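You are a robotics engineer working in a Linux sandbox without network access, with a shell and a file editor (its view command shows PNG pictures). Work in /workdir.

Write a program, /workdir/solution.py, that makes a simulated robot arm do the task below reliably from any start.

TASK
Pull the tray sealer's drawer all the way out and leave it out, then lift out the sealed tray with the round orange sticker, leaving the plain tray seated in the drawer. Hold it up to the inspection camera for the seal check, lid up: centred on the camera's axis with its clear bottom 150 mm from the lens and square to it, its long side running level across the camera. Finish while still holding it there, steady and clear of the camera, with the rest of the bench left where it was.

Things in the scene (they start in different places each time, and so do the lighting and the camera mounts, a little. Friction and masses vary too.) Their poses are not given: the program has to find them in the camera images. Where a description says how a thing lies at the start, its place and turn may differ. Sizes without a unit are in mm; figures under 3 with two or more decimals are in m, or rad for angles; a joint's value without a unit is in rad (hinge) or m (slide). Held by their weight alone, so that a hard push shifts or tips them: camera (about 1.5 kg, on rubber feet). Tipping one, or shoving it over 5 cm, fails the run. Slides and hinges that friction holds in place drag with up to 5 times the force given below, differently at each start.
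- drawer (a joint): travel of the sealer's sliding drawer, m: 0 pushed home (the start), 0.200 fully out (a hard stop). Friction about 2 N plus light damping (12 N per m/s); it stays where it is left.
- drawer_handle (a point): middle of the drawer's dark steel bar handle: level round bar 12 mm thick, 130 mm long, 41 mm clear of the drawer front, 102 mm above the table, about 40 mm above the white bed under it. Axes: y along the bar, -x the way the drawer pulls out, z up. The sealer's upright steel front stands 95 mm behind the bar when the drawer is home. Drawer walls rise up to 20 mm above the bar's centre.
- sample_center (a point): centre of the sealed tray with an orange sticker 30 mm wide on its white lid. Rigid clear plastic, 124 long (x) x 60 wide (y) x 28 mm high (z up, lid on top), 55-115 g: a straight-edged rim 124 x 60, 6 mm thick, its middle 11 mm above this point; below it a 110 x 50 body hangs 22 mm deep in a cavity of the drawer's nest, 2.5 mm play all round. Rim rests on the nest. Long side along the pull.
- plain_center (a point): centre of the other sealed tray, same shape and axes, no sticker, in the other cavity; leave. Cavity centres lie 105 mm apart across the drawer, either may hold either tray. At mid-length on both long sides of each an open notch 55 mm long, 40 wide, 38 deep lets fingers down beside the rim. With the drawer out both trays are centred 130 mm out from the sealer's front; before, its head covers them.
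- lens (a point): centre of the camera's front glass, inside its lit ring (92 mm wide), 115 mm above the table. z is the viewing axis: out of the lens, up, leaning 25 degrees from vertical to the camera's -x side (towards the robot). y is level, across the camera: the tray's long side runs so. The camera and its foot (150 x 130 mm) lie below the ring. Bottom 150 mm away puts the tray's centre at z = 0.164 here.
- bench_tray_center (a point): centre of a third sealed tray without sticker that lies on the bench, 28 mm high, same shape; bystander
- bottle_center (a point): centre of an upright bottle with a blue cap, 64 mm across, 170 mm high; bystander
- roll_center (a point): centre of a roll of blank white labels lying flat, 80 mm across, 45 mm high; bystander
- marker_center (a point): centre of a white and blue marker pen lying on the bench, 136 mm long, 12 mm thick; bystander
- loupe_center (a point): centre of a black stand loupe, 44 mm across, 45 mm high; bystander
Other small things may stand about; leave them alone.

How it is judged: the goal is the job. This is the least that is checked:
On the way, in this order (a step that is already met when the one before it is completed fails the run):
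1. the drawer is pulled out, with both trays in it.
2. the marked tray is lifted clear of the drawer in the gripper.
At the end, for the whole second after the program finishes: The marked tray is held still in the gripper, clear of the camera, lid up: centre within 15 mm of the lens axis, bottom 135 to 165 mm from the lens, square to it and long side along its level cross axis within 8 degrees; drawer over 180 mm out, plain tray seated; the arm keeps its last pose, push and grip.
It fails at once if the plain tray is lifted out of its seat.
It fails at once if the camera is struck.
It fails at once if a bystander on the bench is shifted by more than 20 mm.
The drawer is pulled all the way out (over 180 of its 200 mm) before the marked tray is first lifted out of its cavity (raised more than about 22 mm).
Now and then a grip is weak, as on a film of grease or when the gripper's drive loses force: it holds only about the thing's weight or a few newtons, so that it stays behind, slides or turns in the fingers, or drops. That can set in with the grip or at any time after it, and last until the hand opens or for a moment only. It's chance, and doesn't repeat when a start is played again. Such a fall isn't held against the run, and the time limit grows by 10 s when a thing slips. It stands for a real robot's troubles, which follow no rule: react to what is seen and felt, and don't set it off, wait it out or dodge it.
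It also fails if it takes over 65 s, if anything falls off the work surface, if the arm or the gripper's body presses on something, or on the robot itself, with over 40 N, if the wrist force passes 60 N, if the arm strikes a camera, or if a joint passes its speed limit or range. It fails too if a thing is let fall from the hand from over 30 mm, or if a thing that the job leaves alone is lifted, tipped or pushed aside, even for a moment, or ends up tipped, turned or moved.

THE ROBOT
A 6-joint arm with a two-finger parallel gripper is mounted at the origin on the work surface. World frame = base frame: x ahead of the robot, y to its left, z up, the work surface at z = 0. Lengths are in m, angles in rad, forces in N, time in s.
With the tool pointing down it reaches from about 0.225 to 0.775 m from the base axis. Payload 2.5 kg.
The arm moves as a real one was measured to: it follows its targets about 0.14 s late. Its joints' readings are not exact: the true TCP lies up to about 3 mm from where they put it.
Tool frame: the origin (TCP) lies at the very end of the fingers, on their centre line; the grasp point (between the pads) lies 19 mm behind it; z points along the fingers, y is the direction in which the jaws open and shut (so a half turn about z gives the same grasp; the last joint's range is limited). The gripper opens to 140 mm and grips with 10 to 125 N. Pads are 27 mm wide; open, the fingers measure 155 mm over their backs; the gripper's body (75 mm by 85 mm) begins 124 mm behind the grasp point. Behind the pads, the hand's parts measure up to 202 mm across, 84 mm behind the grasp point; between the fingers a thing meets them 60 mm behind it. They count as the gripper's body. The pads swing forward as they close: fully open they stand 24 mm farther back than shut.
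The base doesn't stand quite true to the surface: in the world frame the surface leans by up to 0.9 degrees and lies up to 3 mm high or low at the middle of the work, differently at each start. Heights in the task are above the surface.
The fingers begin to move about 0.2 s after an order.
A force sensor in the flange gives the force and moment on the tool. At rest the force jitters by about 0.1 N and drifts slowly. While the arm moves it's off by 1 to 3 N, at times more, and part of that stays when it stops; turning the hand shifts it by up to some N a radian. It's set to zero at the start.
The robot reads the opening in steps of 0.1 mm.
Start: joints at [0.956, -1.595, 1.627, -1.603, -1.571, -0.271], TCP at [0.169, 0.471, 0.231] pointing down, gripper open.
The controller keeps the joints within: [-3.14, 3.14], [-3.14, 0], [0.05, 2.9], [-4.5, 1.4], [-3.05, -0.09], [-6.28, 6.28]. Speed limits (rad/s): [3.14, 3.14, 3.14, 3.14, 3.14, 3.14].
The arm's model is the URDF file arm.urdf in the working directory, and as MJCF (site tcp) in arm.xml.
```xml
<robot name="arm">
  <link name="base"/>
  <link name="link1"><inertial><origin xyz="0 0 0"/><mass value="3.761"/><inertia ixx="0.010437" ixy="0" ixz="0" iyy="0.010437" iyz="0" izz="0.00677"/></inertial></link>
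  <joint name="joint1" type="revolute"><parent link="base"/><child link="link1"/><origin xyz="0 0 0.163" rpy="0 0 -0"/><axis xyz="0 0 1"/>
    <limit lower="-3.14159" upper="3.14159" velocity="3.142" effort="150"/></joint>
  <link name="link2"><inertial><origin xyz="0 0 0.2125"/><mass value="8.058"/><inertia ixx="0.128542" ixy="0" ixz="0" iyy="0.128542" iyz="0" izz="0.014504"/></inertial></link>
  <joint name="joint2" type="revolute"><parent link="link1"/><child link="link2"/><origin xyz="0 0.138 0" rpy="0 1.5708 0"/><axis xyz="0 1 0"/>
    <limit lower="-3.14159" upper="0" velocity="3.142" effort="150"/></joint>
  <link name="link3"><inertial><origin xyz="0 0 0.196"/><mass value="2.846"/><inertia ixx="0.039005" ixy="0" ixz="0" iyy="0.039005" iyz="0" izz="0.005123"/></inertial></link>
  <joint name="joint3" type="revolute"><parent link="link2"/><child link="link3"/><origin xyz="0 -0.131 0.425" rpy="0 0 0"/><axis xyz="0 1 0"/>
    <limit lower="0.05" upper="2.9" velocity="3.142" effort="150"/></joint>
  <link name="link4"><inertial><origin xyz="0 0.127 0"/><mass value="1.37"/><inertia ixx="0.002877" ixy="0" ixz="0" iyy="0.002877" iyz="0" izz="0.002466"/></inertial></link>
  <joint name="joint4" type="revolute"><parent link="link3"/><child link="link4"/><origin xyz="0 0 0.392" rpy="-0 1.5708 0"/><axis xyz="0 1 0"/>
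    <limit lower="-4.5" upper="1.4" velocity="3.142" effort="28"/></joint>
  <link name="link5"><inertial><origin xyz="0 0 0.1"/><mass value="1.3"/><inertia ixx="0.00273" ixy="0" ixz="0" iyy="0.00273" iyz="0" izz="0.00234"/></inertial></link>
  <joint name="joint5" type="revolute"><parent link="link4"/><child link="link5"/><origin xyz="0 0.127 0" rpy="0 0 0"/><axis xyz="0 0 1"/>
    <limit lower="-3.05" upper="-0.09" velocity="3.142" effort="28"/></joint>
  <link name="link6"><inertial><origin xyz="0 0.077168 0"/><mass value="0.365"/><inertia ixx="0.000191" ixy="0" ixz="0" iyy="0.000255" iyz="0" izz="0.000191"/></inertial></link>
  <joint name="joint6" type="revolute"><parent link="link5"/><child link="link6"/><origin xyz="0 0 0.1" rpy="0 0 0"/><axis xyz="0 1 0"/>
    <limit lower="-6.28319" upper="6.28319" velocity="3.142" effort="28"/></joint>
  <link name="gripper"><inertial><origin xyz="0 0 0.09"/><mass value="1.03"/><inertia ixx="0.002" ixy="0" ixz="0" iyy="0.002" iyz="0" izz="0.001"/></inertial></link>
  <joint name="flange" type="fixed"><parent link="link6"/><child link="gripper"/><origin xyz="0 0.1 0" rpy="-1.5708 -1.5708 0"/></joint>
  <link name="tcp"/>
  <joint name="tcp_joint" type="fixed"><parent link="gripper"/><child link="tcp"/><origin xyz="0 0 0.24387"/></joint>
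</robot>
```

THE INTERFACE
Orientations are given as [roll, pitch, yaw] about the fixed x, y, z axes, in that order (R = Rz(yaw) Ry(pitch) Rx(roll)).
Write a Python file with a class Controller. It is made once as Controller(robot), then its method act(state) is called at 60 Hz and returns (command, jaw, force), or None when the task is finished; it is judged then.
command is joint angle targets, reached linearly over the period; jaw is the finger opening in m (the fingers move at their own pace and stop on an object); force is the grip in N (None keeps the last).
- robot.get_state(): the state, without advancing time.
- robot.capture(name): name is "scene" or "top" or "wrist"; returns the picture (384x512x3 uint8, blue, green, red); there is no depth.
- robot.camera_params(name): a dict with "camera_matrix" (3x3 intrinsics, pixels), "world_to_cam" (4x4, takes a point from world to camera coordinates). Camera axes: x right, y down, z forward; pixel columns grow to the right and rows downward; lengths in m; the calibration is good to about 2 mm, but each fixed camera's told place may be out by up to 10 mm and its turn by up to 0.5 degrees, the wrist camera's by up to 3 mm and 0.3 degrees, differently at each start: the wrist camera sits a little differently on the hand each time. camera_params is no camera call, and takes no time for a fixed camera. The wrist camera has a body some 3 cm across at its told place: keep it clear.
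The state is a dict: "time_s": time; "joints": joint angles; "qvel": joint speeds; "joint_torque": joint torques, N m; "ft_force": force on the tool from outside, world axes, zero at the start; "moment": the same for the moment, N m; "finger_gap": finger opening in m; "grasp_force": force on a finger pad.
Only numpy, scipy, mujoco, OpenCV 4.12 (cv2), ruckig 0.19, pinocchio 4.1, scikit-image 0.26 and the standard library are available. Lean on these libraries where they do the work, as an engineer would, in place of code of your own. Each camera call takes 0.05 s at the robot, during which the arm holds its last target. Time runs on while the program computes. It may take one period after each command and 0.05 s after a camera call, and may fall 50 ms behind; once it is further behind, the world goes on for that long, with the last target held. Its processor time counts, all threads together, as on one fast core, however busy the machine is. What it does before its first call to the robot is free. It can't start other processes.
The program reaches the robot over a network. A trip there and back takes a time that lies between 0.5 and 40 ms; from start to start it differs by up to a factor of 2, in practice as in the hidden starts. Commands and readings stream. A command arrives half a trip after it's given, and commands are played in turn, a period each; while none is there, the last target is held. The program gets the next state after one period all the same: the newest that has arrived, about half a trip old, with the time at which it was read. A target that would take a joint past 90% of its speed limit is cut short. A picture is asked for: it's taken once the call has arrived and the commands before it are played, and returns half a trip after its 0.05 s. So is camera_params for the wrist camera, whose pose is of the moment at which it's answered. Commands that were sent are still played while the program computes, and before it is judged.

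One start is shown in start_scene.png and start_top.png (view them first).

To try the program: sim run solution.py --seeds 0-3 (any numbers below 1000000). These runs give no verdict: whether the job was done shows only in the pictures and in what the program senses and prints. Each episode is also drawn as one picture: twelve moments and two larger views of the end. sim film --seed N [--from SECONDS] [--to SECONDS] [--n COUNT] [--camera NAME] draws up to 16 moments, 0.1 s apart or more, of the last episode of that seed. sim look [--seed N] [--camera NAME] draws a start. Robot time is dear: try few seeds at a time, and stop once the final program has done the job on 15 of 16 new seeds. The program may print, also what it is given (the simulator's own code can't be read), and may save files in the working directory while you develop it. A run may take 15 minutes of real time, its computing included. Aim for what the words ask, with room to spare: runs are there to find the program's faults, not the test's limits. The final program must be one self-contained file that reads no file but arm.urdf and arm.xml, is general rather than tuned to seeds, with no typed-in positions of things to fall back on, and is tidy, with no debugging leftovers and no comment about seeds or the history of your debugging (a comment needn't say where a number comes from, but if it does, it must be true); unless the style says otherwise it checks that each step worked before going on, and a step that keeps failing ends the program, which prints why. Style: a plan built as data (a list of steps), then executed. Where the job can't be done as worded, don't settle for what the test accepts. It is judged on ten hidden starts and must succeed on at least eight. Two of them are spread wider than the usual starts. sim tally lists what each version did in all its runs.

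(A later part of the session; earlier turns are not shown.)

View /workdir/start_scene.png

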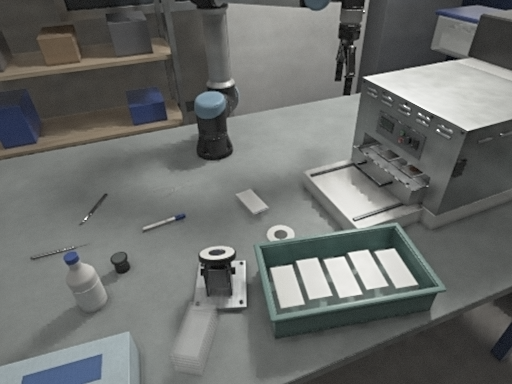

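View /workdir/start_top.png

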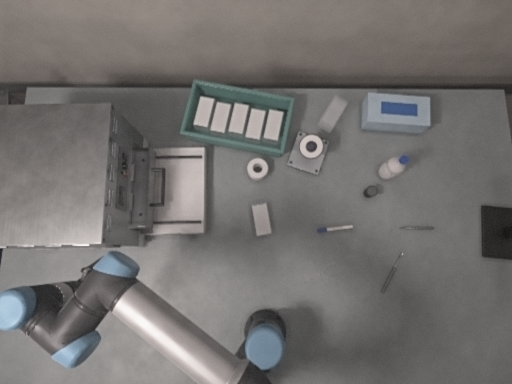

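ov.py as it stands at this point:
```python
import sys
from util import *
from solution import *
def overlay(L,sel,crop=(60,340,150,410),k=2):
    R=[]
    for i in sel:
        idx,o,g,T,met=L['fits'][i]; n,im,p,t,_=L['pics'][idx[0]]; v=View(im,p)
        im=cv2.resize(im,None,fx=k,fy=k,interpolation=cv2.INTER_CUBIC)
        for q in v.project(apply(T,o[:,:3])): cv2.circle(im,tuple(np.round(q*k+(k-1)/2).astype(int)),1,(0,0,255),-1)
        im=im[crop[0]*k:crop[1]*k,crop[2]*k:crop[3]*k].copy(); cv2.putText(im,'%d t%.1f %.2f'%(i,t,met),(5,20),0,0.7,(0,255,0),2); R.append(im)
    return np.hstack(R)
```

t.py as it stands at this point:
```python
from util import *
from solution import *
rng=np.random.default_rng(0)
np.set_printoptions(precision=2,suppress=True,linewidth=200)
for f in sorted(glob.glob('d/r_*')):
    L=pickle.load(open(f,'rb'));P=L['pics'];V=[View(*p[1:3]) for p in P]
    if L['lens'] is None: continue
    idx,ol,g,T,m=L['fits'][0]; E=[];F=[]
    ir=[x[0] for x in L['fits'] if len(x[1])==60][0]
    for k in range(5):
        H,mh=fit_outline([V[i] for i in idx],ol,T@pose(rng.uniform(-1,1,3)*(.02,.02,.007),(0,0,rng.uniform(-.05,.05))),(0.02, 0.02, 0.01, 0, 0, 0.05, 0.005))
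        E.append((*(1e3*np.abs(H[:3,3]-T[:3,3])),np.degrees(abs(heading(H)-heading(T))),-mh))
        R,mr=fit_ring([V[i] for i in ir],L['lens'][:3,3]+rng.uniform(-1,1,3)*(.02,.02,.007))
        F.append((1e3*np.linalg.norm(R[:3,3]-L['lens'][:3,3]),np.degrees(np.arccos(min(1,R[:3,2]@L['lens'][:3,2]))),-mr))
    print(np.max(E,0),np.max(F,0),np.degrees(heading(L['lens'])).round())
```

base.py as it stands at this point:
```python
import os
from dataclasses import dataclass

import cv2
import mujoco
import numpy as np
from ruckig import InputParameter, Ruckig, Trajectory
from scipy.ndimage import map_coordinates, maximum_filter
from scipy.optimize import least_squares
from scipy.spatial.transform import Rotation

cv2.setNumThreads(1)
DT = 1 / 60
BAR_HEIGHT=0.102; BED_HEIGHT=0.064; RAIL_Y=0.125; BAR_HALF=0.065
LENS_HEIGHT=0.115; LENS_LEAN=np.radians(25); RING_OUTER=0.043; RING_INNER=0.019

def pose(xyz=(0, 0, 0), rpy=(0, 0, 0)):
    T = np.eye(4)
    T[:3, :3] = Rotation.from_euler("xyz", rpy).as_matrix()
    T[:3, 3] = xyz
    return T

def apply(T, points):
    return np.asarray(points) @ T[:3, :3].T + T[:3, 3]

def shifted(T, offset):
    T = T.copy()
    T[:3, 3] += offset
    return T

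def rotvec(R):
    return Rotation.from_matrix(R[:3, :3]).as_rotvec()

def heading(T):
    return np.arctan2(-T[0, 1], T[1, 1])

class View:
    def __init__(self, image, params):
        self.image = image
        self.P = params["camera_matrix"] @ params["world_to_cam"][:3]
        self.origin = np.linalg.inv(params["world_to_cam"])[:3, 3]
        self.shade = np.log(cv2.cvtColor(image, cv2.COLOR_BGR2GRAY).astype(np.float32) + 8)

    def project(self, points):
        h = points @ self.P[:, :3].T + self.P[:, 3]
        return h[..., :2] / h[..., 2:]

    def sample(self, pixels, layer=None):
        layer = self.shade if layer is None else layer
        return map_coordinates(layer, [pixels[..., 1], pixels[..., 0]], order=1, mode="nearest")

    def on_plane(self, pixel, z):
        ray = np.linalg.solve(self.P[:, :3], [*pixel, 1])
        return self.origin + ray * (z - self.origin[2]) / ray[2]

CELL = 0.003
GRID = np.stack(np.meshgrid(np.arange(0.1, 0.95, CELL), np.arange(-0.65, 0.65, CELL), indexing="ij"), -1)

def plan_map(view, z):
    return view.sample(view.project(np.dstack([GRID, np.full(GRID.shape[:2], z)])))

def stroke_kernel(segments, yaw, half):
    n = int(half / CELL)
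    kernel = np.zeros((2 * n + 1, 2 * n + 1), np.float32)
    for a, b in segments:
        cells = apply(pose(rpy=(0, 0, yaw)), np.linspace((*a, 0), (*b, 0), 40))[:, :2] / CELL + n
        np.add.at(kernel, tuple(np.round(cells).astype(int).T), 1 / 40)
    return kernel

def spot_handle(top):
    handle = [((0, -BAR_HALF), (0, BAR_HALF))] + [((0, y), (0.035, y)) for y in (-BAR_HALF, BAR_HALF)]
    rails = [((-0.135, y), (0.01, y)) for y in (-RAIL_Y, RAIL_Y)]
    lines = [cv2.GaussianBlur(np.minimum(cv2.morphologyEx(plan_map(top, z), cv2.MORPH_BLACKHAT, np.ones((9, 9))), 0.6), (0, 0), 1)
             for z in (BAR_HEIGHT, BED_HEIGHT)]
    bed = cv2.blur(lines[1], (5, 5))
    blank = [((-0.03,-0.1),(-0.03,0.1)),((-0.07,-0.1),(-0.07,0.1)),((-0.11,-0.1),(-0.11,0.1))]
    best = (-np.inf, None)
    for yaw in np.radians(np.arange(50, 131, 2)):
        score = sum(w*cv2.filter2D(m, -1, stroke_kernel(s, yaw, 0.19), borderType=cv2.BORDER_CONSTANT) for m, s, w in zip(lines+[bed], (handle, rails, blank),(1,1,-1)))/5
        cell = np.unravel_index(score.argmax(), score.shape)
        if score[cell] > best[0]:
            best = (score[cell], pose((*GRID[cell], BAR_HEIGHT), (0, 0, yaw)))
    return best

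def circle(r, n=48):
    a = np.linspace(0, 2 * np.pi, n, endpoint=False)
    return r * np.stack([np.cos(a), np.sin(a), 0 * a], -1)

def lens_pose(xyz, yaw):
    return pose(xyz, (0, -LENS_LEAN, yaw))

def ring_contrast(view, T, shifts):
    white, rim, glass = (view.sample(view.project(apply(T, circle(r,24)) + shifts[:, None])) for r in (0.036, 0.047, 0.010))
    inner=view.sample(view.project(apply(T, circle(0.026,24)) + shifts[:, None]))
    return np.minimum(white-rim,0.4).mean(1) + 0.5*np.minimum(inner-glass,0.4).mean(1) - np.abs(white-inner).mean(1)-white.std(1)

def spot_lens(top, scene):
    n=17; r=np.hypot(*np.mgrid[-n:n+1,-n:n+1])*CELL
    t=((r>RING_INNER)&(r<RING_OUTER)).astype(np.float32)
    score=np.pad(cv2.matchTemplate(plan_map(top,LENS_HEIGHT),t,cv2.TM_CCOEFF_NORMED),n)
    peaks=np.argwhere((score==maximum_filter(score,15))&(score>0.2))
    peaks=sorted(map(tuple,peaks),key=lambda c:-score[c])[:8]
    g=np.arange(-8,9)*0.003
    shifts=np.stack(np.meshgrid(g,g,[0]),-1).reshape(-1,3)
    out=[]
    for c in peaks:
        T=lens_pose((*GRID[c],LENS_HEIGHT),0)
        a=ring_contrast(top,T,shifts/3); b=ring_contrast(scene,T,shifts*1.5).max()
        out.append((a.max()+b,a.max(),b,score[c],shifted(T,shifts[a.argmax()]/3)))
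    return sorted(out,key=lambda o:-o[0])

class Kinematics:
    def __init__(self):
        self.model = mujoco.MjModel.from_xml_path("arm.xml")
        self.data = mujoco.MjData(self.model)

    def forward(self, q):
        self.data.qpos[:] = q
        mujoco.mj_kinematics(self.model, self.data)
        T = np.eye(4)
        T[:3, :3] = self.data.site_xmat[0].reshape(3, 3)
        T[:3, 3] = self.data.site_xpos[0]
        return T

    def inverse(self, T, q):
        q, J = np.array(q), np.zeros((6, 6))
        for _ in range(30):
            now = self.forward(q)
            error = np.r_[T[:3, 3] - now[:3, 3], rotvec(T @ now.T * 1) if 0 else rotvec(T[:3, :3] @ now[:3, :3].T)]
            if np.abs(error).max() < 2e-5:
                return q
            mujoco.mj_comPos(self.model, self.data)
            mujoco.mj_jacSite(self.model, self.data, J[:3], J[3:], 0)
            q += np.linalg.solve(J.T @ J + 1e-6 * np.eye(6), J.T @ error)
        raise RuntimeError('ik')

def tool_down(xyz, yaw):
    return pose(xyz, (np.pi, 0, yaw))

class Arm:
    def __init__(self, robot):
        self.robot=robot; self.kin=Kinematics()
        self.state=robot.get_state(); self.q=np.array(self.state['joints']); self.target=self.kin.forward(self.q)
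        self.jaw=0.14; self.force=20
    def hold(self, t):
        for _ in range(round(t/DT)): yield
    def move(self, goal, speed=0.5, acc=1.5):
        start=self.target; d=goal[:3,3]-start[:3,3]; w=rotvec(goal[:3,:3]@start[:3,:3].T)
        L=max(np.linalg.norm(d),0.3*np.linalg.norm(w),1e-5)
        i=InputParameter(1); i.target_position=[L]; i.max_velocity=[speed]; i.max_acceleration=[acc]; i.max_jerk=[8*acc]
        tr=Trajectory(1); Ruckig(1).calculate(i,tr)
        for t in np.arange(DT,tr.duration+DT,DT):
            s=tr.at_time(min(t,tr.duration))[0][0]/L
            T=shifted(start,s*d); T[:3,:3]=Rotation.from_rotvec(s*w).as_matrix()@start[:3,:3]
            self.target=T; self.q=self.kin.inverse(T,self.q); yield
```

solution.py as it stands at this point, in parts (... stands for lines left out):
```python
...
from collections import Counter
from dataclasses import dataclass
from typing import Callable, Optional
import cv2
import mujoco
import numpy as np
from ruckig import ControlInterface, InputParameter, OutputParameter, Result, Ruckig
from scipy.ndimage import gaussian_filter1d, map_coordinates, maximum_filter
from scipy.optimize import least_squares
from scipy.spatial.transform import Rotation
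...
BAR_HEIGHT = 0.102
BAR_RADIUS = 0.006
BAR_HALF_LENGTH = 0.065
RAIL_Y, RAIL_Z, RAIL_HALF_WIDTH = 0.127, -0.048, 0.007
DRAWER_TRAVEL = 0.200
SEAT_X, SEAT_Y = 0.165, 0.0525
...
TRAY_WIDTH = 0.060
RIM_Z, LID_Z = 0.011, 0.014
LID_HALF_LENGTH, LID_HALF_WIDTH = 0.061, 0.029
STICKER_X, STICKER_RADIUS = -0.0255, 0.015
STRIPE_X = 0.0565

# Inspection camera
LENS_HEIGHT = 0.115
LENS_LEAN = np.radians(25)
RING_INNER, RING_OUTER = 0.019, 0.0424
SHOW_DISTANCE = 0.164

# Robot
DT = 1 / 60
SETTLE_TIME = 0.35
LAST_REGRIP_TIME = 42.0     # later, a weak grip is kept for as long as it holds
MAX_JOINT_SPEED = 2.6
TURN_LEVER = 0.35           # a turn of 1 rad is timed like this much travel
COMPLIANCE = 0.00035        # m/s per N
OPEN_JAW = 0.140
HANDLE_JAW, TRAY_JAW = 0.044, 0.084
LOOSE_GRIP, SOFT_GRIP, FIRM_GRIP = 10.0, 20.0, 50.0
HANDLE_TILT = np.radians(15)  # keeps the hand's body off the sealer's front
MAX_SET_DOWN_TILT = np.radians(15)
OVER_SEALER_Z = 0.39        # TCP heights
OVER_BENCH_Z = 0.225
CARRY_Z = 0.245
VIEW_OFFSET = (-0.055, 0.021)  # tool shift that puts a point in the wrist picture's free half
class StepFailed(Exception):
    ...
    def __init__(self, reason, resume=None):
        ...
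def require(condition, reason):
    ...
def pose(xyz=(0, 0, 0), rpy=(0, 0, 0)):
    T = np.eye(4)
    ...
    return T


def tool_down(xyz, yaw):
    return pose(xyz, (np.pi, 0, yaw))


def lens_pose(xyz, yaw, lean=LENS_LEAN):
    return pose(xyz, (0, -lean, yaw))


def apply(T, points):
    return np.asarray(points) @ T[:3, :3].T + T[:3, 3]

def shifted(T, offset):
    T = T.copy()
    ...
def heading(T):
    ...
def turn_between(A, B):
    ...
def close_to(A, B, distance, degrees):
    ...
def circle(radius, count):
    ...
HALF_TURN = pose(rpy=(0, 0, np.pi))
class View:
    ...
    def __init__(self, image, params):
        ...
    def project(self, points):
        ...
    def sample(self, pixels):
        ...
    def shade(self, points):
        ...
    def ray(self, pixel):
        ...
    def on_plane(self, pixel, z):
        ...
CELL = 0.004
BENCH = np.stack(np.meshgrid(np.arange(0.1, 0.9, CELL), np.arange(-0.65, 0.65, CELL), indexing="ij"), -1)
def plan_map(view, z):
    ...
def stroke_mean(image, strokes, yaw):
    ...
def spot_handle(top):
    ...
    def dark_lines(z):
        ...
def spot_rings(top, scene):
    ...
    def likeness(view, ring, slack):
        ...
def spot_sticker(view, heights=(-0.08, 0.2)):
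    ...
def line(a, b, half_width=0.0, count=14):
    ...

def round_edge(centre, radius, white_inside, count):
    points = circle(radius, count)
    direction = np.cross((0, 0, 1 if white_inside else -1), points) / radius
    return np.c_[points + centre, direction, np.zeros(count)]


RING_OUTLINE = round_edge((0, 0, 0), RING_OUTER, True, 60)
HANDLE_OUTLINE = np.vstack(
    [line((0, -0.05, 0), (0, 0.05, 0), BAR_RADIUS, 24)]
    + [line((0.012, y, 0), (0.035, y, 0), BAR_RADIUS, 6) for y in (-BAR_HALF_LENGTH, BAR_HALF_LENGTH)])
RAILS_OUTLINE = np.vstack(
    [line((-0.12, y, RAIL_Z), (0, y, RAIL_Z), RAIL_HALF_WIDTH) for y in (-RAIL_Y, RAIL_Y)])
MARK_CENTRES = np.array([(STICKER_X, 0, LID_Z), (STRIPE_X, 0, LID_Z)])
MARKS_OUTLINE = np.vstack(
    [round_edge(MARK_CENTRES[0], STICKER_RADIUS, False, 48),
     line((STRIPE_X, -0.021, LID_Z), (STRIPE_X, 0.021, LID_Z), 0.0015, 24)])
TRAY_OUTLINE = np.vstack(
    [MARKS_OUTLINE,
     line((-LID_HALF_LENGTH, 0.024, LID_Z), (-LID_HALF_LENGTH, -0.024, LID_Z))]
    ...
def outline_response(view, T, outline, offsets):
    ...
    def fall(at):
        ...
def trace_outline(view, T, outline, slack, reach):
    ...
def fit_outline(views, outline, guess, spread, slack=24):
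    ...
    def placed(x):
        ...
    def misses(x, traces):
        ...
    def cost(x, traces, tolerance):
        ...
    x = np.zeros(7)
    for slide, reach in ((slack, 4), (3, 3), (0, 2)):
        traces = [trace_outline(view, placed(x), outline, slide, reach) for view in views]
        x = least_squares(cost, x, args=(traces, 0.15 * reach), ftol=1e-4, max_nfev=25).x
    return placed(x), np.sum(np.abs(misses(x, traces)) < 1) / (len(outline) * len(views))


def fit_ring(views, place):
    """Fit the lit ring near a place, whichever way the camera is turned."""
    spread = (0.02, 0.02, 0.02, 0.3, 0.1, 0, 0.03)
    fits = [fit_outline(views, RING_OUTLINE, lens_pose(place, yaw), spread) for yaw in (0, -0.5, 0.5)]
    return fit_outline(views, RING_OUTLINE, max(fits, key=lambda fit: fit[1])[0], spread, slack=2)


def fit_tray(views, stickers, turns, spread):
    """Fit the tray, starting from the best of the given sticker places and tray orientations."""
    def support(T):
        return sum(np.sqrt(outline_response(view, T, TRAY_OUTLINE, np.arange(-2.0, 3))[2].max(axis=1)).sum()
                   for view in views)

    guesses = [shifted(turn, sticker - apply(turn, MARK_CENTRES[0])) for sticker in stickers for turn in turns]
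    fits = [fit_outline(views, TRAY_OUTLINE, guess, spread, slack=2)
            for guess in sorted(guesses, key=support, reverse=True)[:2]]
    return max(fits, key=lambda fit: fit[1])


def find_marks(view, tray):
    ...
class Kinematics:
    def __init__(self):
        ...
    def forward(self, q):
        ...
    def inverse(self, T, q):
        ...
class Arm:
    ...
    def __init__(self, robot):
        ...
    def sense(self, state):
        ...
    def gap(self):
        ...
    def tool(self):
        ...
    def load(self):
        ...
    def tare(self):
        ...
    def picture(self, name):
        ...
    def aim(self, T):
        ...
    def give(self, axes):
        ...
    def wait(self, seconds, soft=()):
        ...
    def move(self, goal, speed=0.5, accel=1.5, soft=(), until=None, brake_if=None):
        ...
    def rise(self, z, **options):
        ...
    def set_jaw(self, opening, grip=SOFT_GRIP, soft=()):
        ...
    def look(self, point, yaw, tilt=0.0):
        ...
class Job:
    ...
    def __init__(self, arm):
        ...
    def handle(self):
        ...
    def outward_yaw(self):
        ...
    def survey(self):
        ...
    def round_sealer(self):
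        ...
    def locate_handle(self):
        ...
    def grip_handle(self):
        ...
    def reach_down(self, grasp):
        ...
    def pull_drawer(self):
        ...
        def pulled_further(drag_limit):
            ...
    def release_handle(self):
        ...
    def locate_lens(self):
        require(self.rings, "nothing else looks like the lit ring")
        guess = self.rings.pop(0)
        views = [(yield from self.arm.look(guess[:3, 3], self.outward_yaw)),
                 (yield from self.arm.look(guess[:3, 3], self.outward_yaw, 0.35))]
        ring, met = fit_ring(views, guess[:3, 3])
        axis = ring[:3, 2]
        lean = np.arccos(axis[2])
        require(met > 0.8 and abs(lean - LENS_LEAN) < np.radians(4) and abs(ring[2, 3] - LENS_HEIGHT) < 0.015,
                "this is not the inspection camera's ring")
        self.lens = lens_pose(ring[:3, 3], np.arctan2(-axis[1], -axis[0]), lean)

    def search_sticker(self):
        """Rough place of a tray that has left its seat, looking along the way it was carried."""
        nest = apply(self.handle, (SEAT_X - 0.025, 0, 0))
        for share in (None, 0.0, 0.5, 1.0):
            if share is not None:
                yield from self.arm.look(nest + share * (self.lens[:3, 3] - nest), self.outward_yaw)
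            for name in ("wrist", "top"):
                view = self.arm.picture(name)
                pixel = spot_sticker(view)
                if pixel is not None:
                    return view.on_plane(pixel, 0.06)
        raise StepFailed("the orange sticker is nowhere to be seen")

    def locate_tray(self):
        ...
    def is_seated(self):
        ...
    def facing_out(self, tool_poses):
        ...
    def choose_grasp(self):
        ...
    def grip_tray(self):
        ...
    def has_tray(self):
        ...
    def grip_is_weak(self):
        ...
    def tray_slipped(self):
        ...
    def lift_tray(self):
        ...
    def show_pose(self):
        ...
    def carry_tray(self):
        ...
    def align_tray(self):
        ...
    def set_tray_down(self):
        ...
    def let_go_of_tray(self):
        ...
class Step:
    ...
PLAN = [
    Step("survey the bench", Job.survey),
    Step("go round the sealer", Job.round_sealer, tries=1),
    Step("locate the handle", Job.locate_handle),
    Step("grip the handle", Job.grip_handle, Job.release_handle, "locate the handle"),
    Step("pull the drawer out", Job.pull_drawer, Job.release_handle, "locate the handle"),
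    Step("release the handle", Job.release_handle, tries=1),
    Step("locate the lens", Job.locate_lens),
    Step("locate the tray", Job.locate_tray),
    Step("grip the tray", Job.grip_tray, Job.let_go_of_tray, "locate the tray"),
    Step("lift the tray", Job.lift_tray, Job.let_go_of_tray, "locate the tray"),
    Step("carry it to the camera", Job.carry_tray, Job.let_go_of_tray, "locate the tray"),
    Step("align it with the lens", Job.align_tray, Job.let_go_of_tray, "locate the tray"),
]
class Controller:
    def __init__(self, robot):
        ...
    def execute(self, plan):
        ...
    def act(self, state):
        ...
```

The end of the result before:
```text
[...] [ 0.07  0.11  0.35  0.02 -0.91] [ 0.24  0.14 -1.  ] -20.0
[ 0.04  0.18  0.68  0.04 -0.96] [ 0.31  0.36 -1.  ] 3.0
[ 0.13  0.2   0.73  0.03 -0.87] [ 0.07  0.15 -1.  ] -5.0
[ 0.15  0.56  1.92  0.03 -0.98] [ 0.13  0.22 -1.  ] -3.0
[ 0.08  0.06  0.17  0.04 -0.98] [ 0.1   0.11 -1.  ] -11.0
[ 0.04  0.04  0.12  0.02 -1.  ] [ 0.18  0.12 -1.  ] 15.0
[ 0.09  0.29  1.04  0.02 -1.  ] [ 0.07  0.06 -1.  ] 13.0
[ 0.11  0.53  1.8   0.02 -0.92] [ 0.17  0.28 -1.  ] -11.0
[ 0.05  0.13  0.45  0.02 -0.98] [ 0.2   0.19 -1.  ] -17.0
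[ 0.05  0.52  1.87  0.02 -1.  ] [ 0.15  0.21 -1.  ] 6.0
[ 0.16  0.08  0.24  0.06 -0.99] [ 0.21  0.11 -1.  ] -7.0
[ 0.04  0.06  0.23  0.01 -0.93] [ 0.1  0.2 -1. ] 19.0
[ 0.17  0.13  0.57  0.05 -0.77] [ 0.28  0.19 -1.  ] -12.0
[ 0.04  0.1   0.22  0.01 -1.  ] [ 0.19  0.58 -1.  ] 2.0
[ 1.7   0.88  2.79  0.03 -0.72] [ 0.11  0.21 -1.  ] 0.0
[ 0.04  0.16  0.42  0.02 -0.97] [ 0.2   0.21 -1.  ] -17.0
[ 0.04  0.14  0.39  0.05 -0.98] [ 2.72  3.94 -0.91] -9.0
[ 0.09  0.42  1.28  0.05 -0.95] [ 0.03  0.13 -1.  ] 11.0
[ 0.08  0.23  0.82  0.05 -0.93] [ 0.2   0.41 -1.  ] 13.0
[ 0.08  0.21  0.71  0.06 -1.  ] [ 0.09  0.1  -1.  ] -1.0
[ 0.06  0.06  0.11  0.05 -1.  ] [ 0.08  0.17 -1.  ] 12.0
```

```bash
cd /workdir; cat > t.py <<'E'
from ov import *
for f in sorted(glob.glob('d/r_*')):
    L=pickle.load(open(f,'rb'))
    if L['lens'] is None or L['lens'][1,3]>-0.35: continue
    P=L['pics'];V=[View(*p[1:3]) for p in P]; ft=[x for x in L['fits'] if len(x[1])==60][0]; vs=[V[i] for i in ft[0]]
    R,m=fit_ring(vs,ft[2][:3,3]); rows=[]
    for T,m in((ft[3],ft[4]),(R,m)):
        print(f,T[:3,3],np.degrees([np.arccos(T[2,2]),np.arctan2(-T[1,2],-T[0,2])]),m); r=[]
        for v in vs:
            im=cv2.resize(v.image,None,fx=6,fy=6,interpolation=cv2.INTER_CUBIC)
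            for q in v.project(apply(T,RING_OUTLINE[:,:3])): cv2.circle(im,tuple(np.round(q*6+2.5).astype(int)),2,(0,0,255),-1)
            r.append(im[480:1260,1140:1920])
        rows.append(np.hstack(r))
    cv2.imwrite('d/m.png',np.vstack(rows))
E
python t.py
```

View /workdir/d/m.png

```text
d/r_1799220621.523.pkl [ 0.54824058 -0.36144425  0.11400434] [21.26369342 -8.85676965] 0.975
d/r_1799220621.523.pkl [ 0.54701037 -0.36144456  0.11644744] [ 25.1142552  -10.40067215] 0.9166666666666666
```

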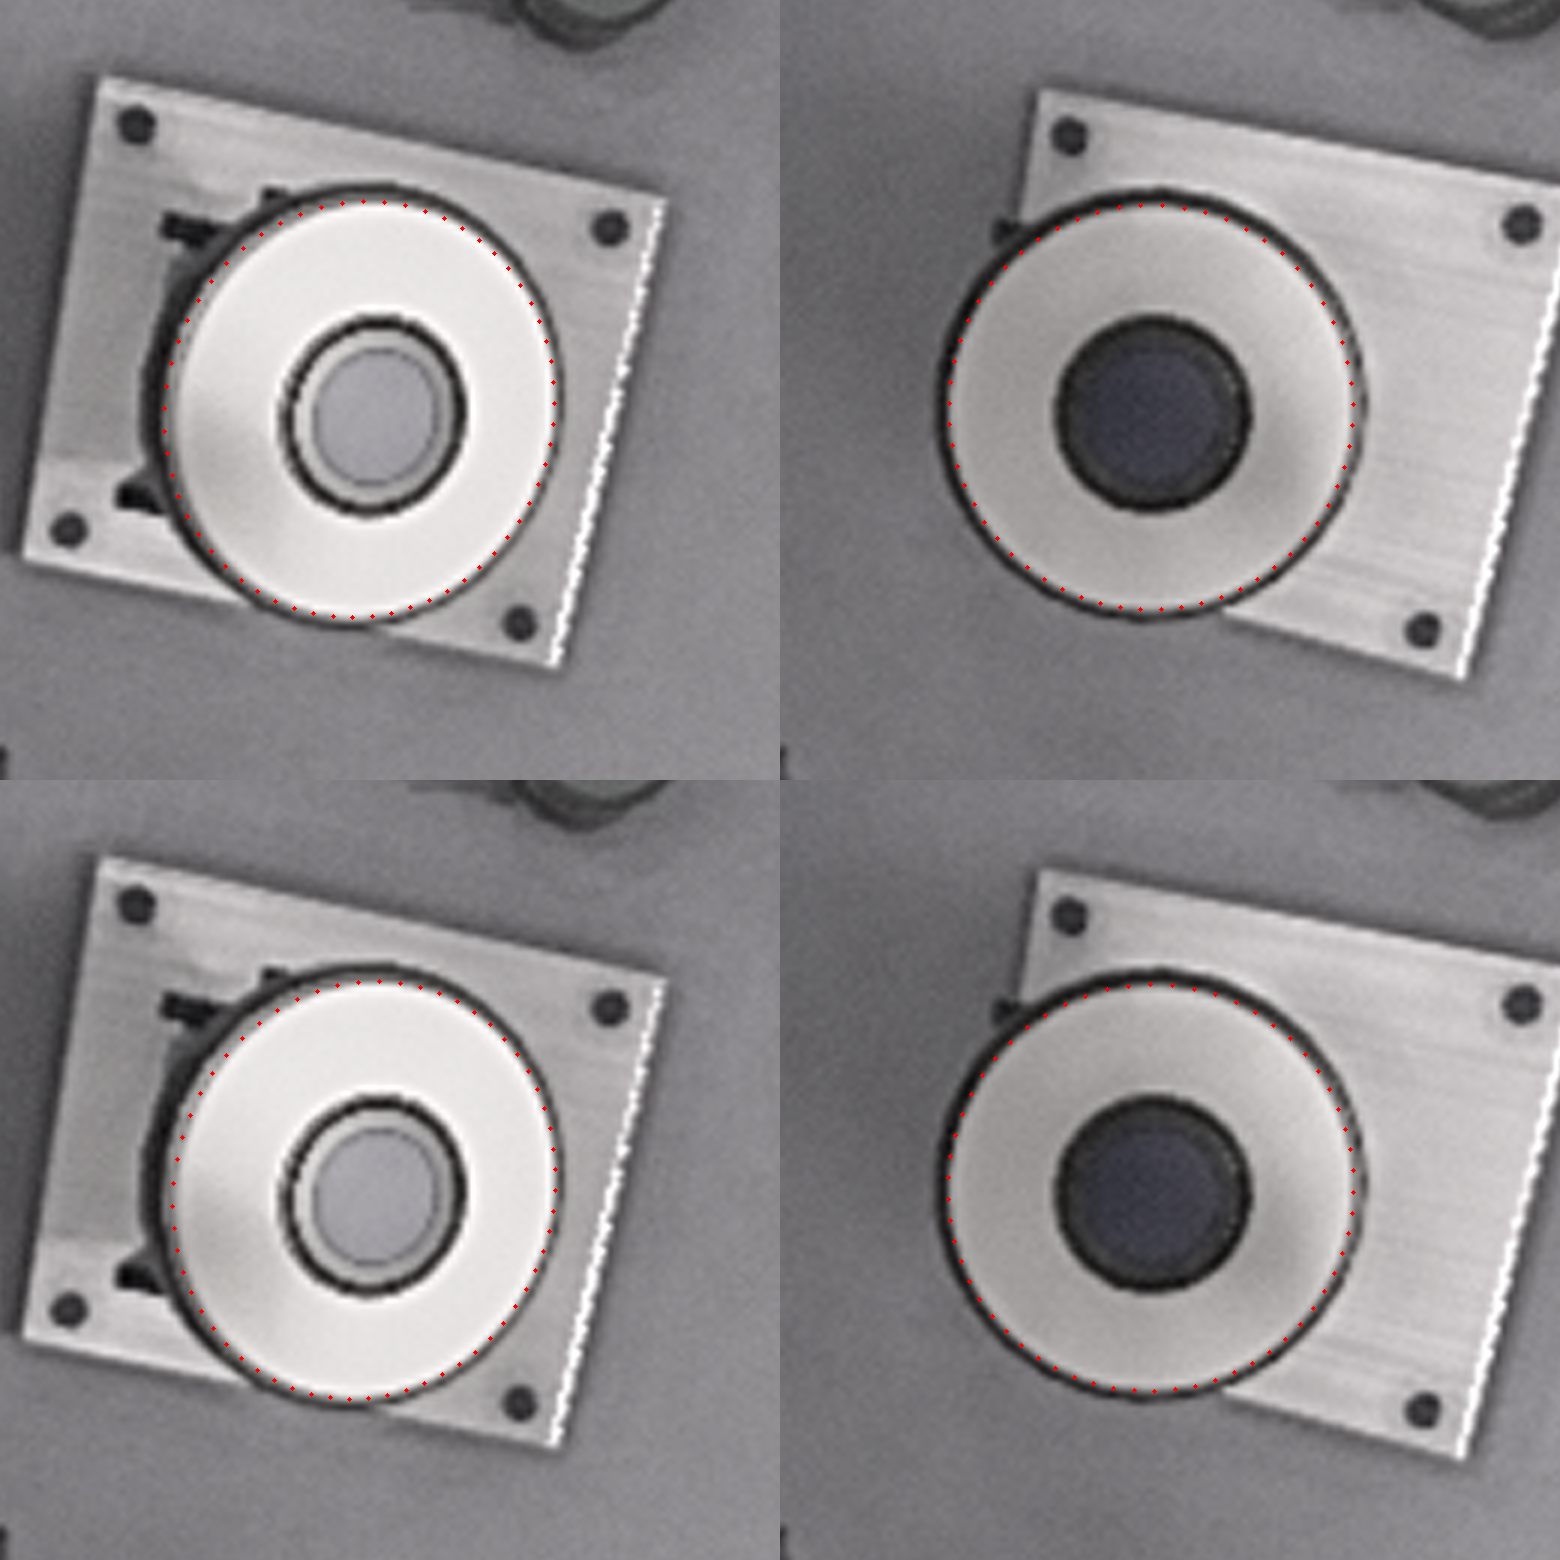

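```bash
cd /workdir; cat > t.py <<'E'
from ov import *
np.set_printoptions(precision=2,suppress=True,linewidth=200)
A=[]
for f in sorted(glob.glob('d/r_*')):
    L=pickle.load(open(f,'rb'))
    if L['lens'] is None: continue
    P=L['pics'];V=[View(*p[1:3]) for p in P]; ft=[x for x in L['fits'] if len(x[1])==60][0]; vs=[V[i] for i in ft[0]]
    R,m=fit_ring(vs,ft[2][:3,3]); yaw=np.arctan2(-R[1,2],-R[0,2]); B=pose(R[:3,3],(0,0,yaw))
    O=np.vstack([round_edge((a*.063,b*.053,0),.0048,False,12) for a in(-1,1) for b in(-1,1)])
    F,mf=fit_outline(vs,O,B@pose((.014,0,-.105)),(.01,.01,.01,0,0,.05,0),4)
    c=apply(np.linalg.inv(F),R[:3,3])*1e3
    r=[*c,np.degrees(heading(F)-yaw),np.degrees(np.arccos(R[2,2])),mf];A.append(r);print(np.array(r))
print(np.mean(A,0),np.std(A,0))
E
python t.py
```

```text
[-12.11  -0.41 100.06  -0.75  25.24   0.85]
[-12.46  -0.49 100.18  -1.09  25.7    0.89]
[-11.22   0.44 100.97  -0.02  25.07   0.92]
[-13.37  -0.35  99.97  -0.22  26.66   0.89]
[-12.4   -0.98 100.99  -1.24  25.47   0.91]
[-11.08   0.18  99.8    0.21  25.13   0.86]
[-12.19   0.6  101.64   0.82  25.41   0.82]
[-12.18  -1.2  100.38  -0.79  25.34   0.92]
[-11.34   0.26 100.98   1.31  25.25   0.94]
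[-10.79   1.13  99.91   1.06  24.59   0.92]
[-11.72  -0.04 100.94  -0.62  25.58   0.8 ]
[-13.02   0.54 101.39   2.09  25.72   0.83]
[-12.98   0.74  98.53   1.03  26.31   0.93]
[-13.76   0.53 100.16   0.56  26.54   0.91]
[-11.12   0.37 100.55   0.5   24.83   0.82]
[-12.99  -0.15 100.28  -0.45  25.76   0.92]
[-11.03  -0.51 100.29  -0.87  25.22   0.9 ]
[-11.11   0.85 100.02   1.22  24.55   0.93]
[-13.08  -0.77 100.14  -1.24  26.22   0.9 ]
[-12.46   1.26 101.51   1.96  25.11   0.84]
[-13.39  -0.14 101.83   0.81  25.91   0.94]
[-13.26   0.1   99.29  -0.36  26.12   0.91]
[-12.54   1.99  99.73   2.77  25.5    0.91]
[-12.     1.15 100.88   1.92  25.32   0.9 ]
[-12.23   0.21 100.43   0.36  25.52   0.89] [0.87 0.75 0.76 1.13 0.55 0.04]
```

```bash
cd /workdir; python - <<'E'
s=open('solution.py').read()
def rep(a,b):
    global s
    assert s.count(a)==1,a
    s=s.replace(a,b)
def between(a,b,new):
    global s
    i=s.index(a); j=s.index(b,i); s=s[:i]+new+s[j:]
rep('SHOW_DISTANCE = 0.164\n','''FOOT_CENTRE = (0.012, 0, -0.1004)  # middle of the foot's four screws from the lens, in level axes
SCREW_X, SCREW_Y, SCREW_RADIUS = 0.063, 0.053, 0.0048
SHOW_DISTANCE = 0.164
''')
rep('''def lens_pose(xyz, yaw, lean=LENS_LEAN):
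    return pose(xyz, (0, -lean, yaw))''','''def lens_pose(xyz, yaw):
    return pose(xyz, (0, -LENS_LEAN, yaw))''')
rep('''RING_OUTLINE = round_edge((0, 0, 0), RING_OUTER, True, 60)
''','''def carried(T, outline):
    return np.c_[apply(T, outline[:, :3]), outline[:, 3:6] @ T[:3, :3].T, outline[:, 6]]


RING_OUTLINE = round_edge((0, 0, 0), RING_OUTER, True, 60)
CAMERA_OUTLINE = np.vstack(
    [RING_OUTLINE]
    + [carried(pose(rpy=(0, LENS_LEAN, 0)) @ pose(FOOT_CENTRE), round_edge((x, y, 0), SCREW_RADIUS, False, 10))
       for x in (-SCREW_X, SCREW_X) for y in (-SCREW_Y, SCREW_Y)])
''')
between('def fit_ring','def fit_tray','''def fit_camera(views, place):
    """Fit the lit ring near a place, whichever way it is turned, then refine with the foot's screws."""
    spread = (0.02, 0.02, 0.02, 0.3, 0.02, 0, 0.03)
    ring, met = max((fit_outline(views, RING_OUTLINE, lens_pose(place, yaw), spread) for yaw in (0, -0.5, 0.5)),
                    key=lambda fit: fit[1])
    yaw = np.arctan2(-ring[1, 2], -ring[0, 2])
    fits = [fit_outline(views, CAMERA_OUTLINE, lens_pose(ring[:3, 3], yaw + turn),
                        (0.005, 0.005, 0.005, 0.03, 0.01, 0.05, 0.01), slack=0) for turn in (0, -0.08, 0.08)]
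    return max(fits, key=lambda fit: fit[1])[0], met


''')
between('        ring, met = fit_ring','    def search_sticker','''        lens, met = fit_camera(views, guess[:3, 3])
        require(met > 0.7 and abs(np.arccos(lens[2, 2]) - LENS_LEAN) < np.radians(3)
                and abs(lens[2, 3] - LENS_HEIGHT) < 0.015, "this is not the inspection camera's ring")
        self.lens = lens

''')
open('solution.py','w').write(s)
E
cat > t.py <<'E'
from ov import *
import time
np.set_printoptions(precision=2,suppress=True,linewidth=200)
rng=np.random.default_rng(1)
for f in sorted(glob.glob('d/r_*')):
    L=pickle.load(open(f,'rb'))
    P=L['pics'];V=[View(*p[1:3]) for p in P]; ft=[x for x in L['fits'] if len(x[1])==60][0]; vs=[V[i] for i in ft[0]];t=time.time()
    R,m=fit_camera(vs,ft[2][:3,3]+rng.uniform(-.01,.01,3)); o=L['lens'] if L['lens'] is not None else R
    print(np.array([m,R[2,3]*1e3,np.degrees(np.arccos(R[2,2])),np.degrees(R[2,1]),time.time()-t]),np.degrees(turn_between(o,R)),1e3*(apply(R,(0,0,.164))-apply(o,(0,0,.164))))
E
python t.py
```

```text
[  1.   110.27  25.     0.18   0.57] [ 0.2   0.12 -0.45] [0.4  0.05 0.32]
[  1.   114.84  25.17   0.36   0.65] [ 0.5   0.36 -1.01] [ 1.31 -0.18  0.62]
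[  1.   115.15  24.53  -0.26   0.65] [-0.31  0.46  0.34] [1.3  0.42 0.57]
[  1.   112.08  25.77   0.29   0.46] [ 0.54  0.63 -0.33] [ 1.78 -1.03  1.19]
[  1.   111.24  25.14   0.47   0.37] [ 0.47  0.07 -0.85] [ 0.12 -0.21  0.23]
[  1.   115.03  24.61  -0.04   0.59] [0.   0.5  0.04] [ 1.26 -0.07  0.71]
[  1.   118.25  24.77  -0.31   0.61] [-0.29  0.47  0.96] [ 1.21 -0.4   0.61]
[  1.   114.56  25.04   0.68   0.57] [ 0.72  0.13 -0.59] [ 0.49 -1.19  0.35]
[  1.   114.74  24.54  -0.19   0.71] [-0.38  0.64  1.17] [ 2.05 -0.38  1.09]
[  1.   113.54  24.43  -0.61   0.62] [-0.63 -0.01  1.26] [0.27 0.19 0.25]
[  1.   114.66  24.66  -0.1    0.61] [ 0.08  0.94 -0.21] [2.55 0.04 1.38]
[  1.   113.46  25.27  -0.3    0.45] [-0.11  0.71  1.75] [ 1.24 -1.85  1.01]
[  1.   119.47  25.8   -0.44   0.54] [-0.48  0.35  1.02] [ 1.11 -0.09  0.51]
[ 0.43 64.23 25.81 -1.96  0.71] [0. 0. 0.] [0. 0. 0.]
[  1.   113.51  25.84  -0.25   0.6 ] [-0.18  0.62  0.68] [ 1.48 -0.41  1.09]
[  1.   114.17  24.47  -0.17   0.49] [-0.28  0.29  0.8 ] [ 1.09 -0.19  0.54]
[  1.   113.38  25.45   0.03   0.54] [ 0.09  0.29 -0.5 ] [0.88 0.37 0.47]
[  1.   111.65  24.48   0.28   0.4 ] [0.24 0.86 0.09] [ 2.27 -0.74  1.28]
[  1.   117.11  24.54  -0.39   0.54] [-0.39 -0.02  1.52] [-0.09 -0.78  0.27]
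[  1.   114.75  25.59   0.47   0.57] [ 0.72  0.7  -1.47] [ 2.39 -0.15  1.28]
[  0.92 116.38  25.04  -0.72   0.46] [-1.28 -3.62  0.42] [-10.8    2.88  -1.87]
[  1.   117.53  25.49  -0.     0.56] [-0.07  0.35  0.89] [ 1.16 -0.94  0.48]
[  1.   115.51  25.72  -0.15   0.54] [-0.26  0.48  0.29] [1.37 0.32 0.71]
[  1.   119.35  25.25  -1.02   0.56] [-1.02  0.23  2.63] [ 0.53 -0.64  0.43]
[  1.   119.48  24.93  -0.65   0.58] [-0.72  0.22  2.01] [ 1.14 -0.55  0.41]
```

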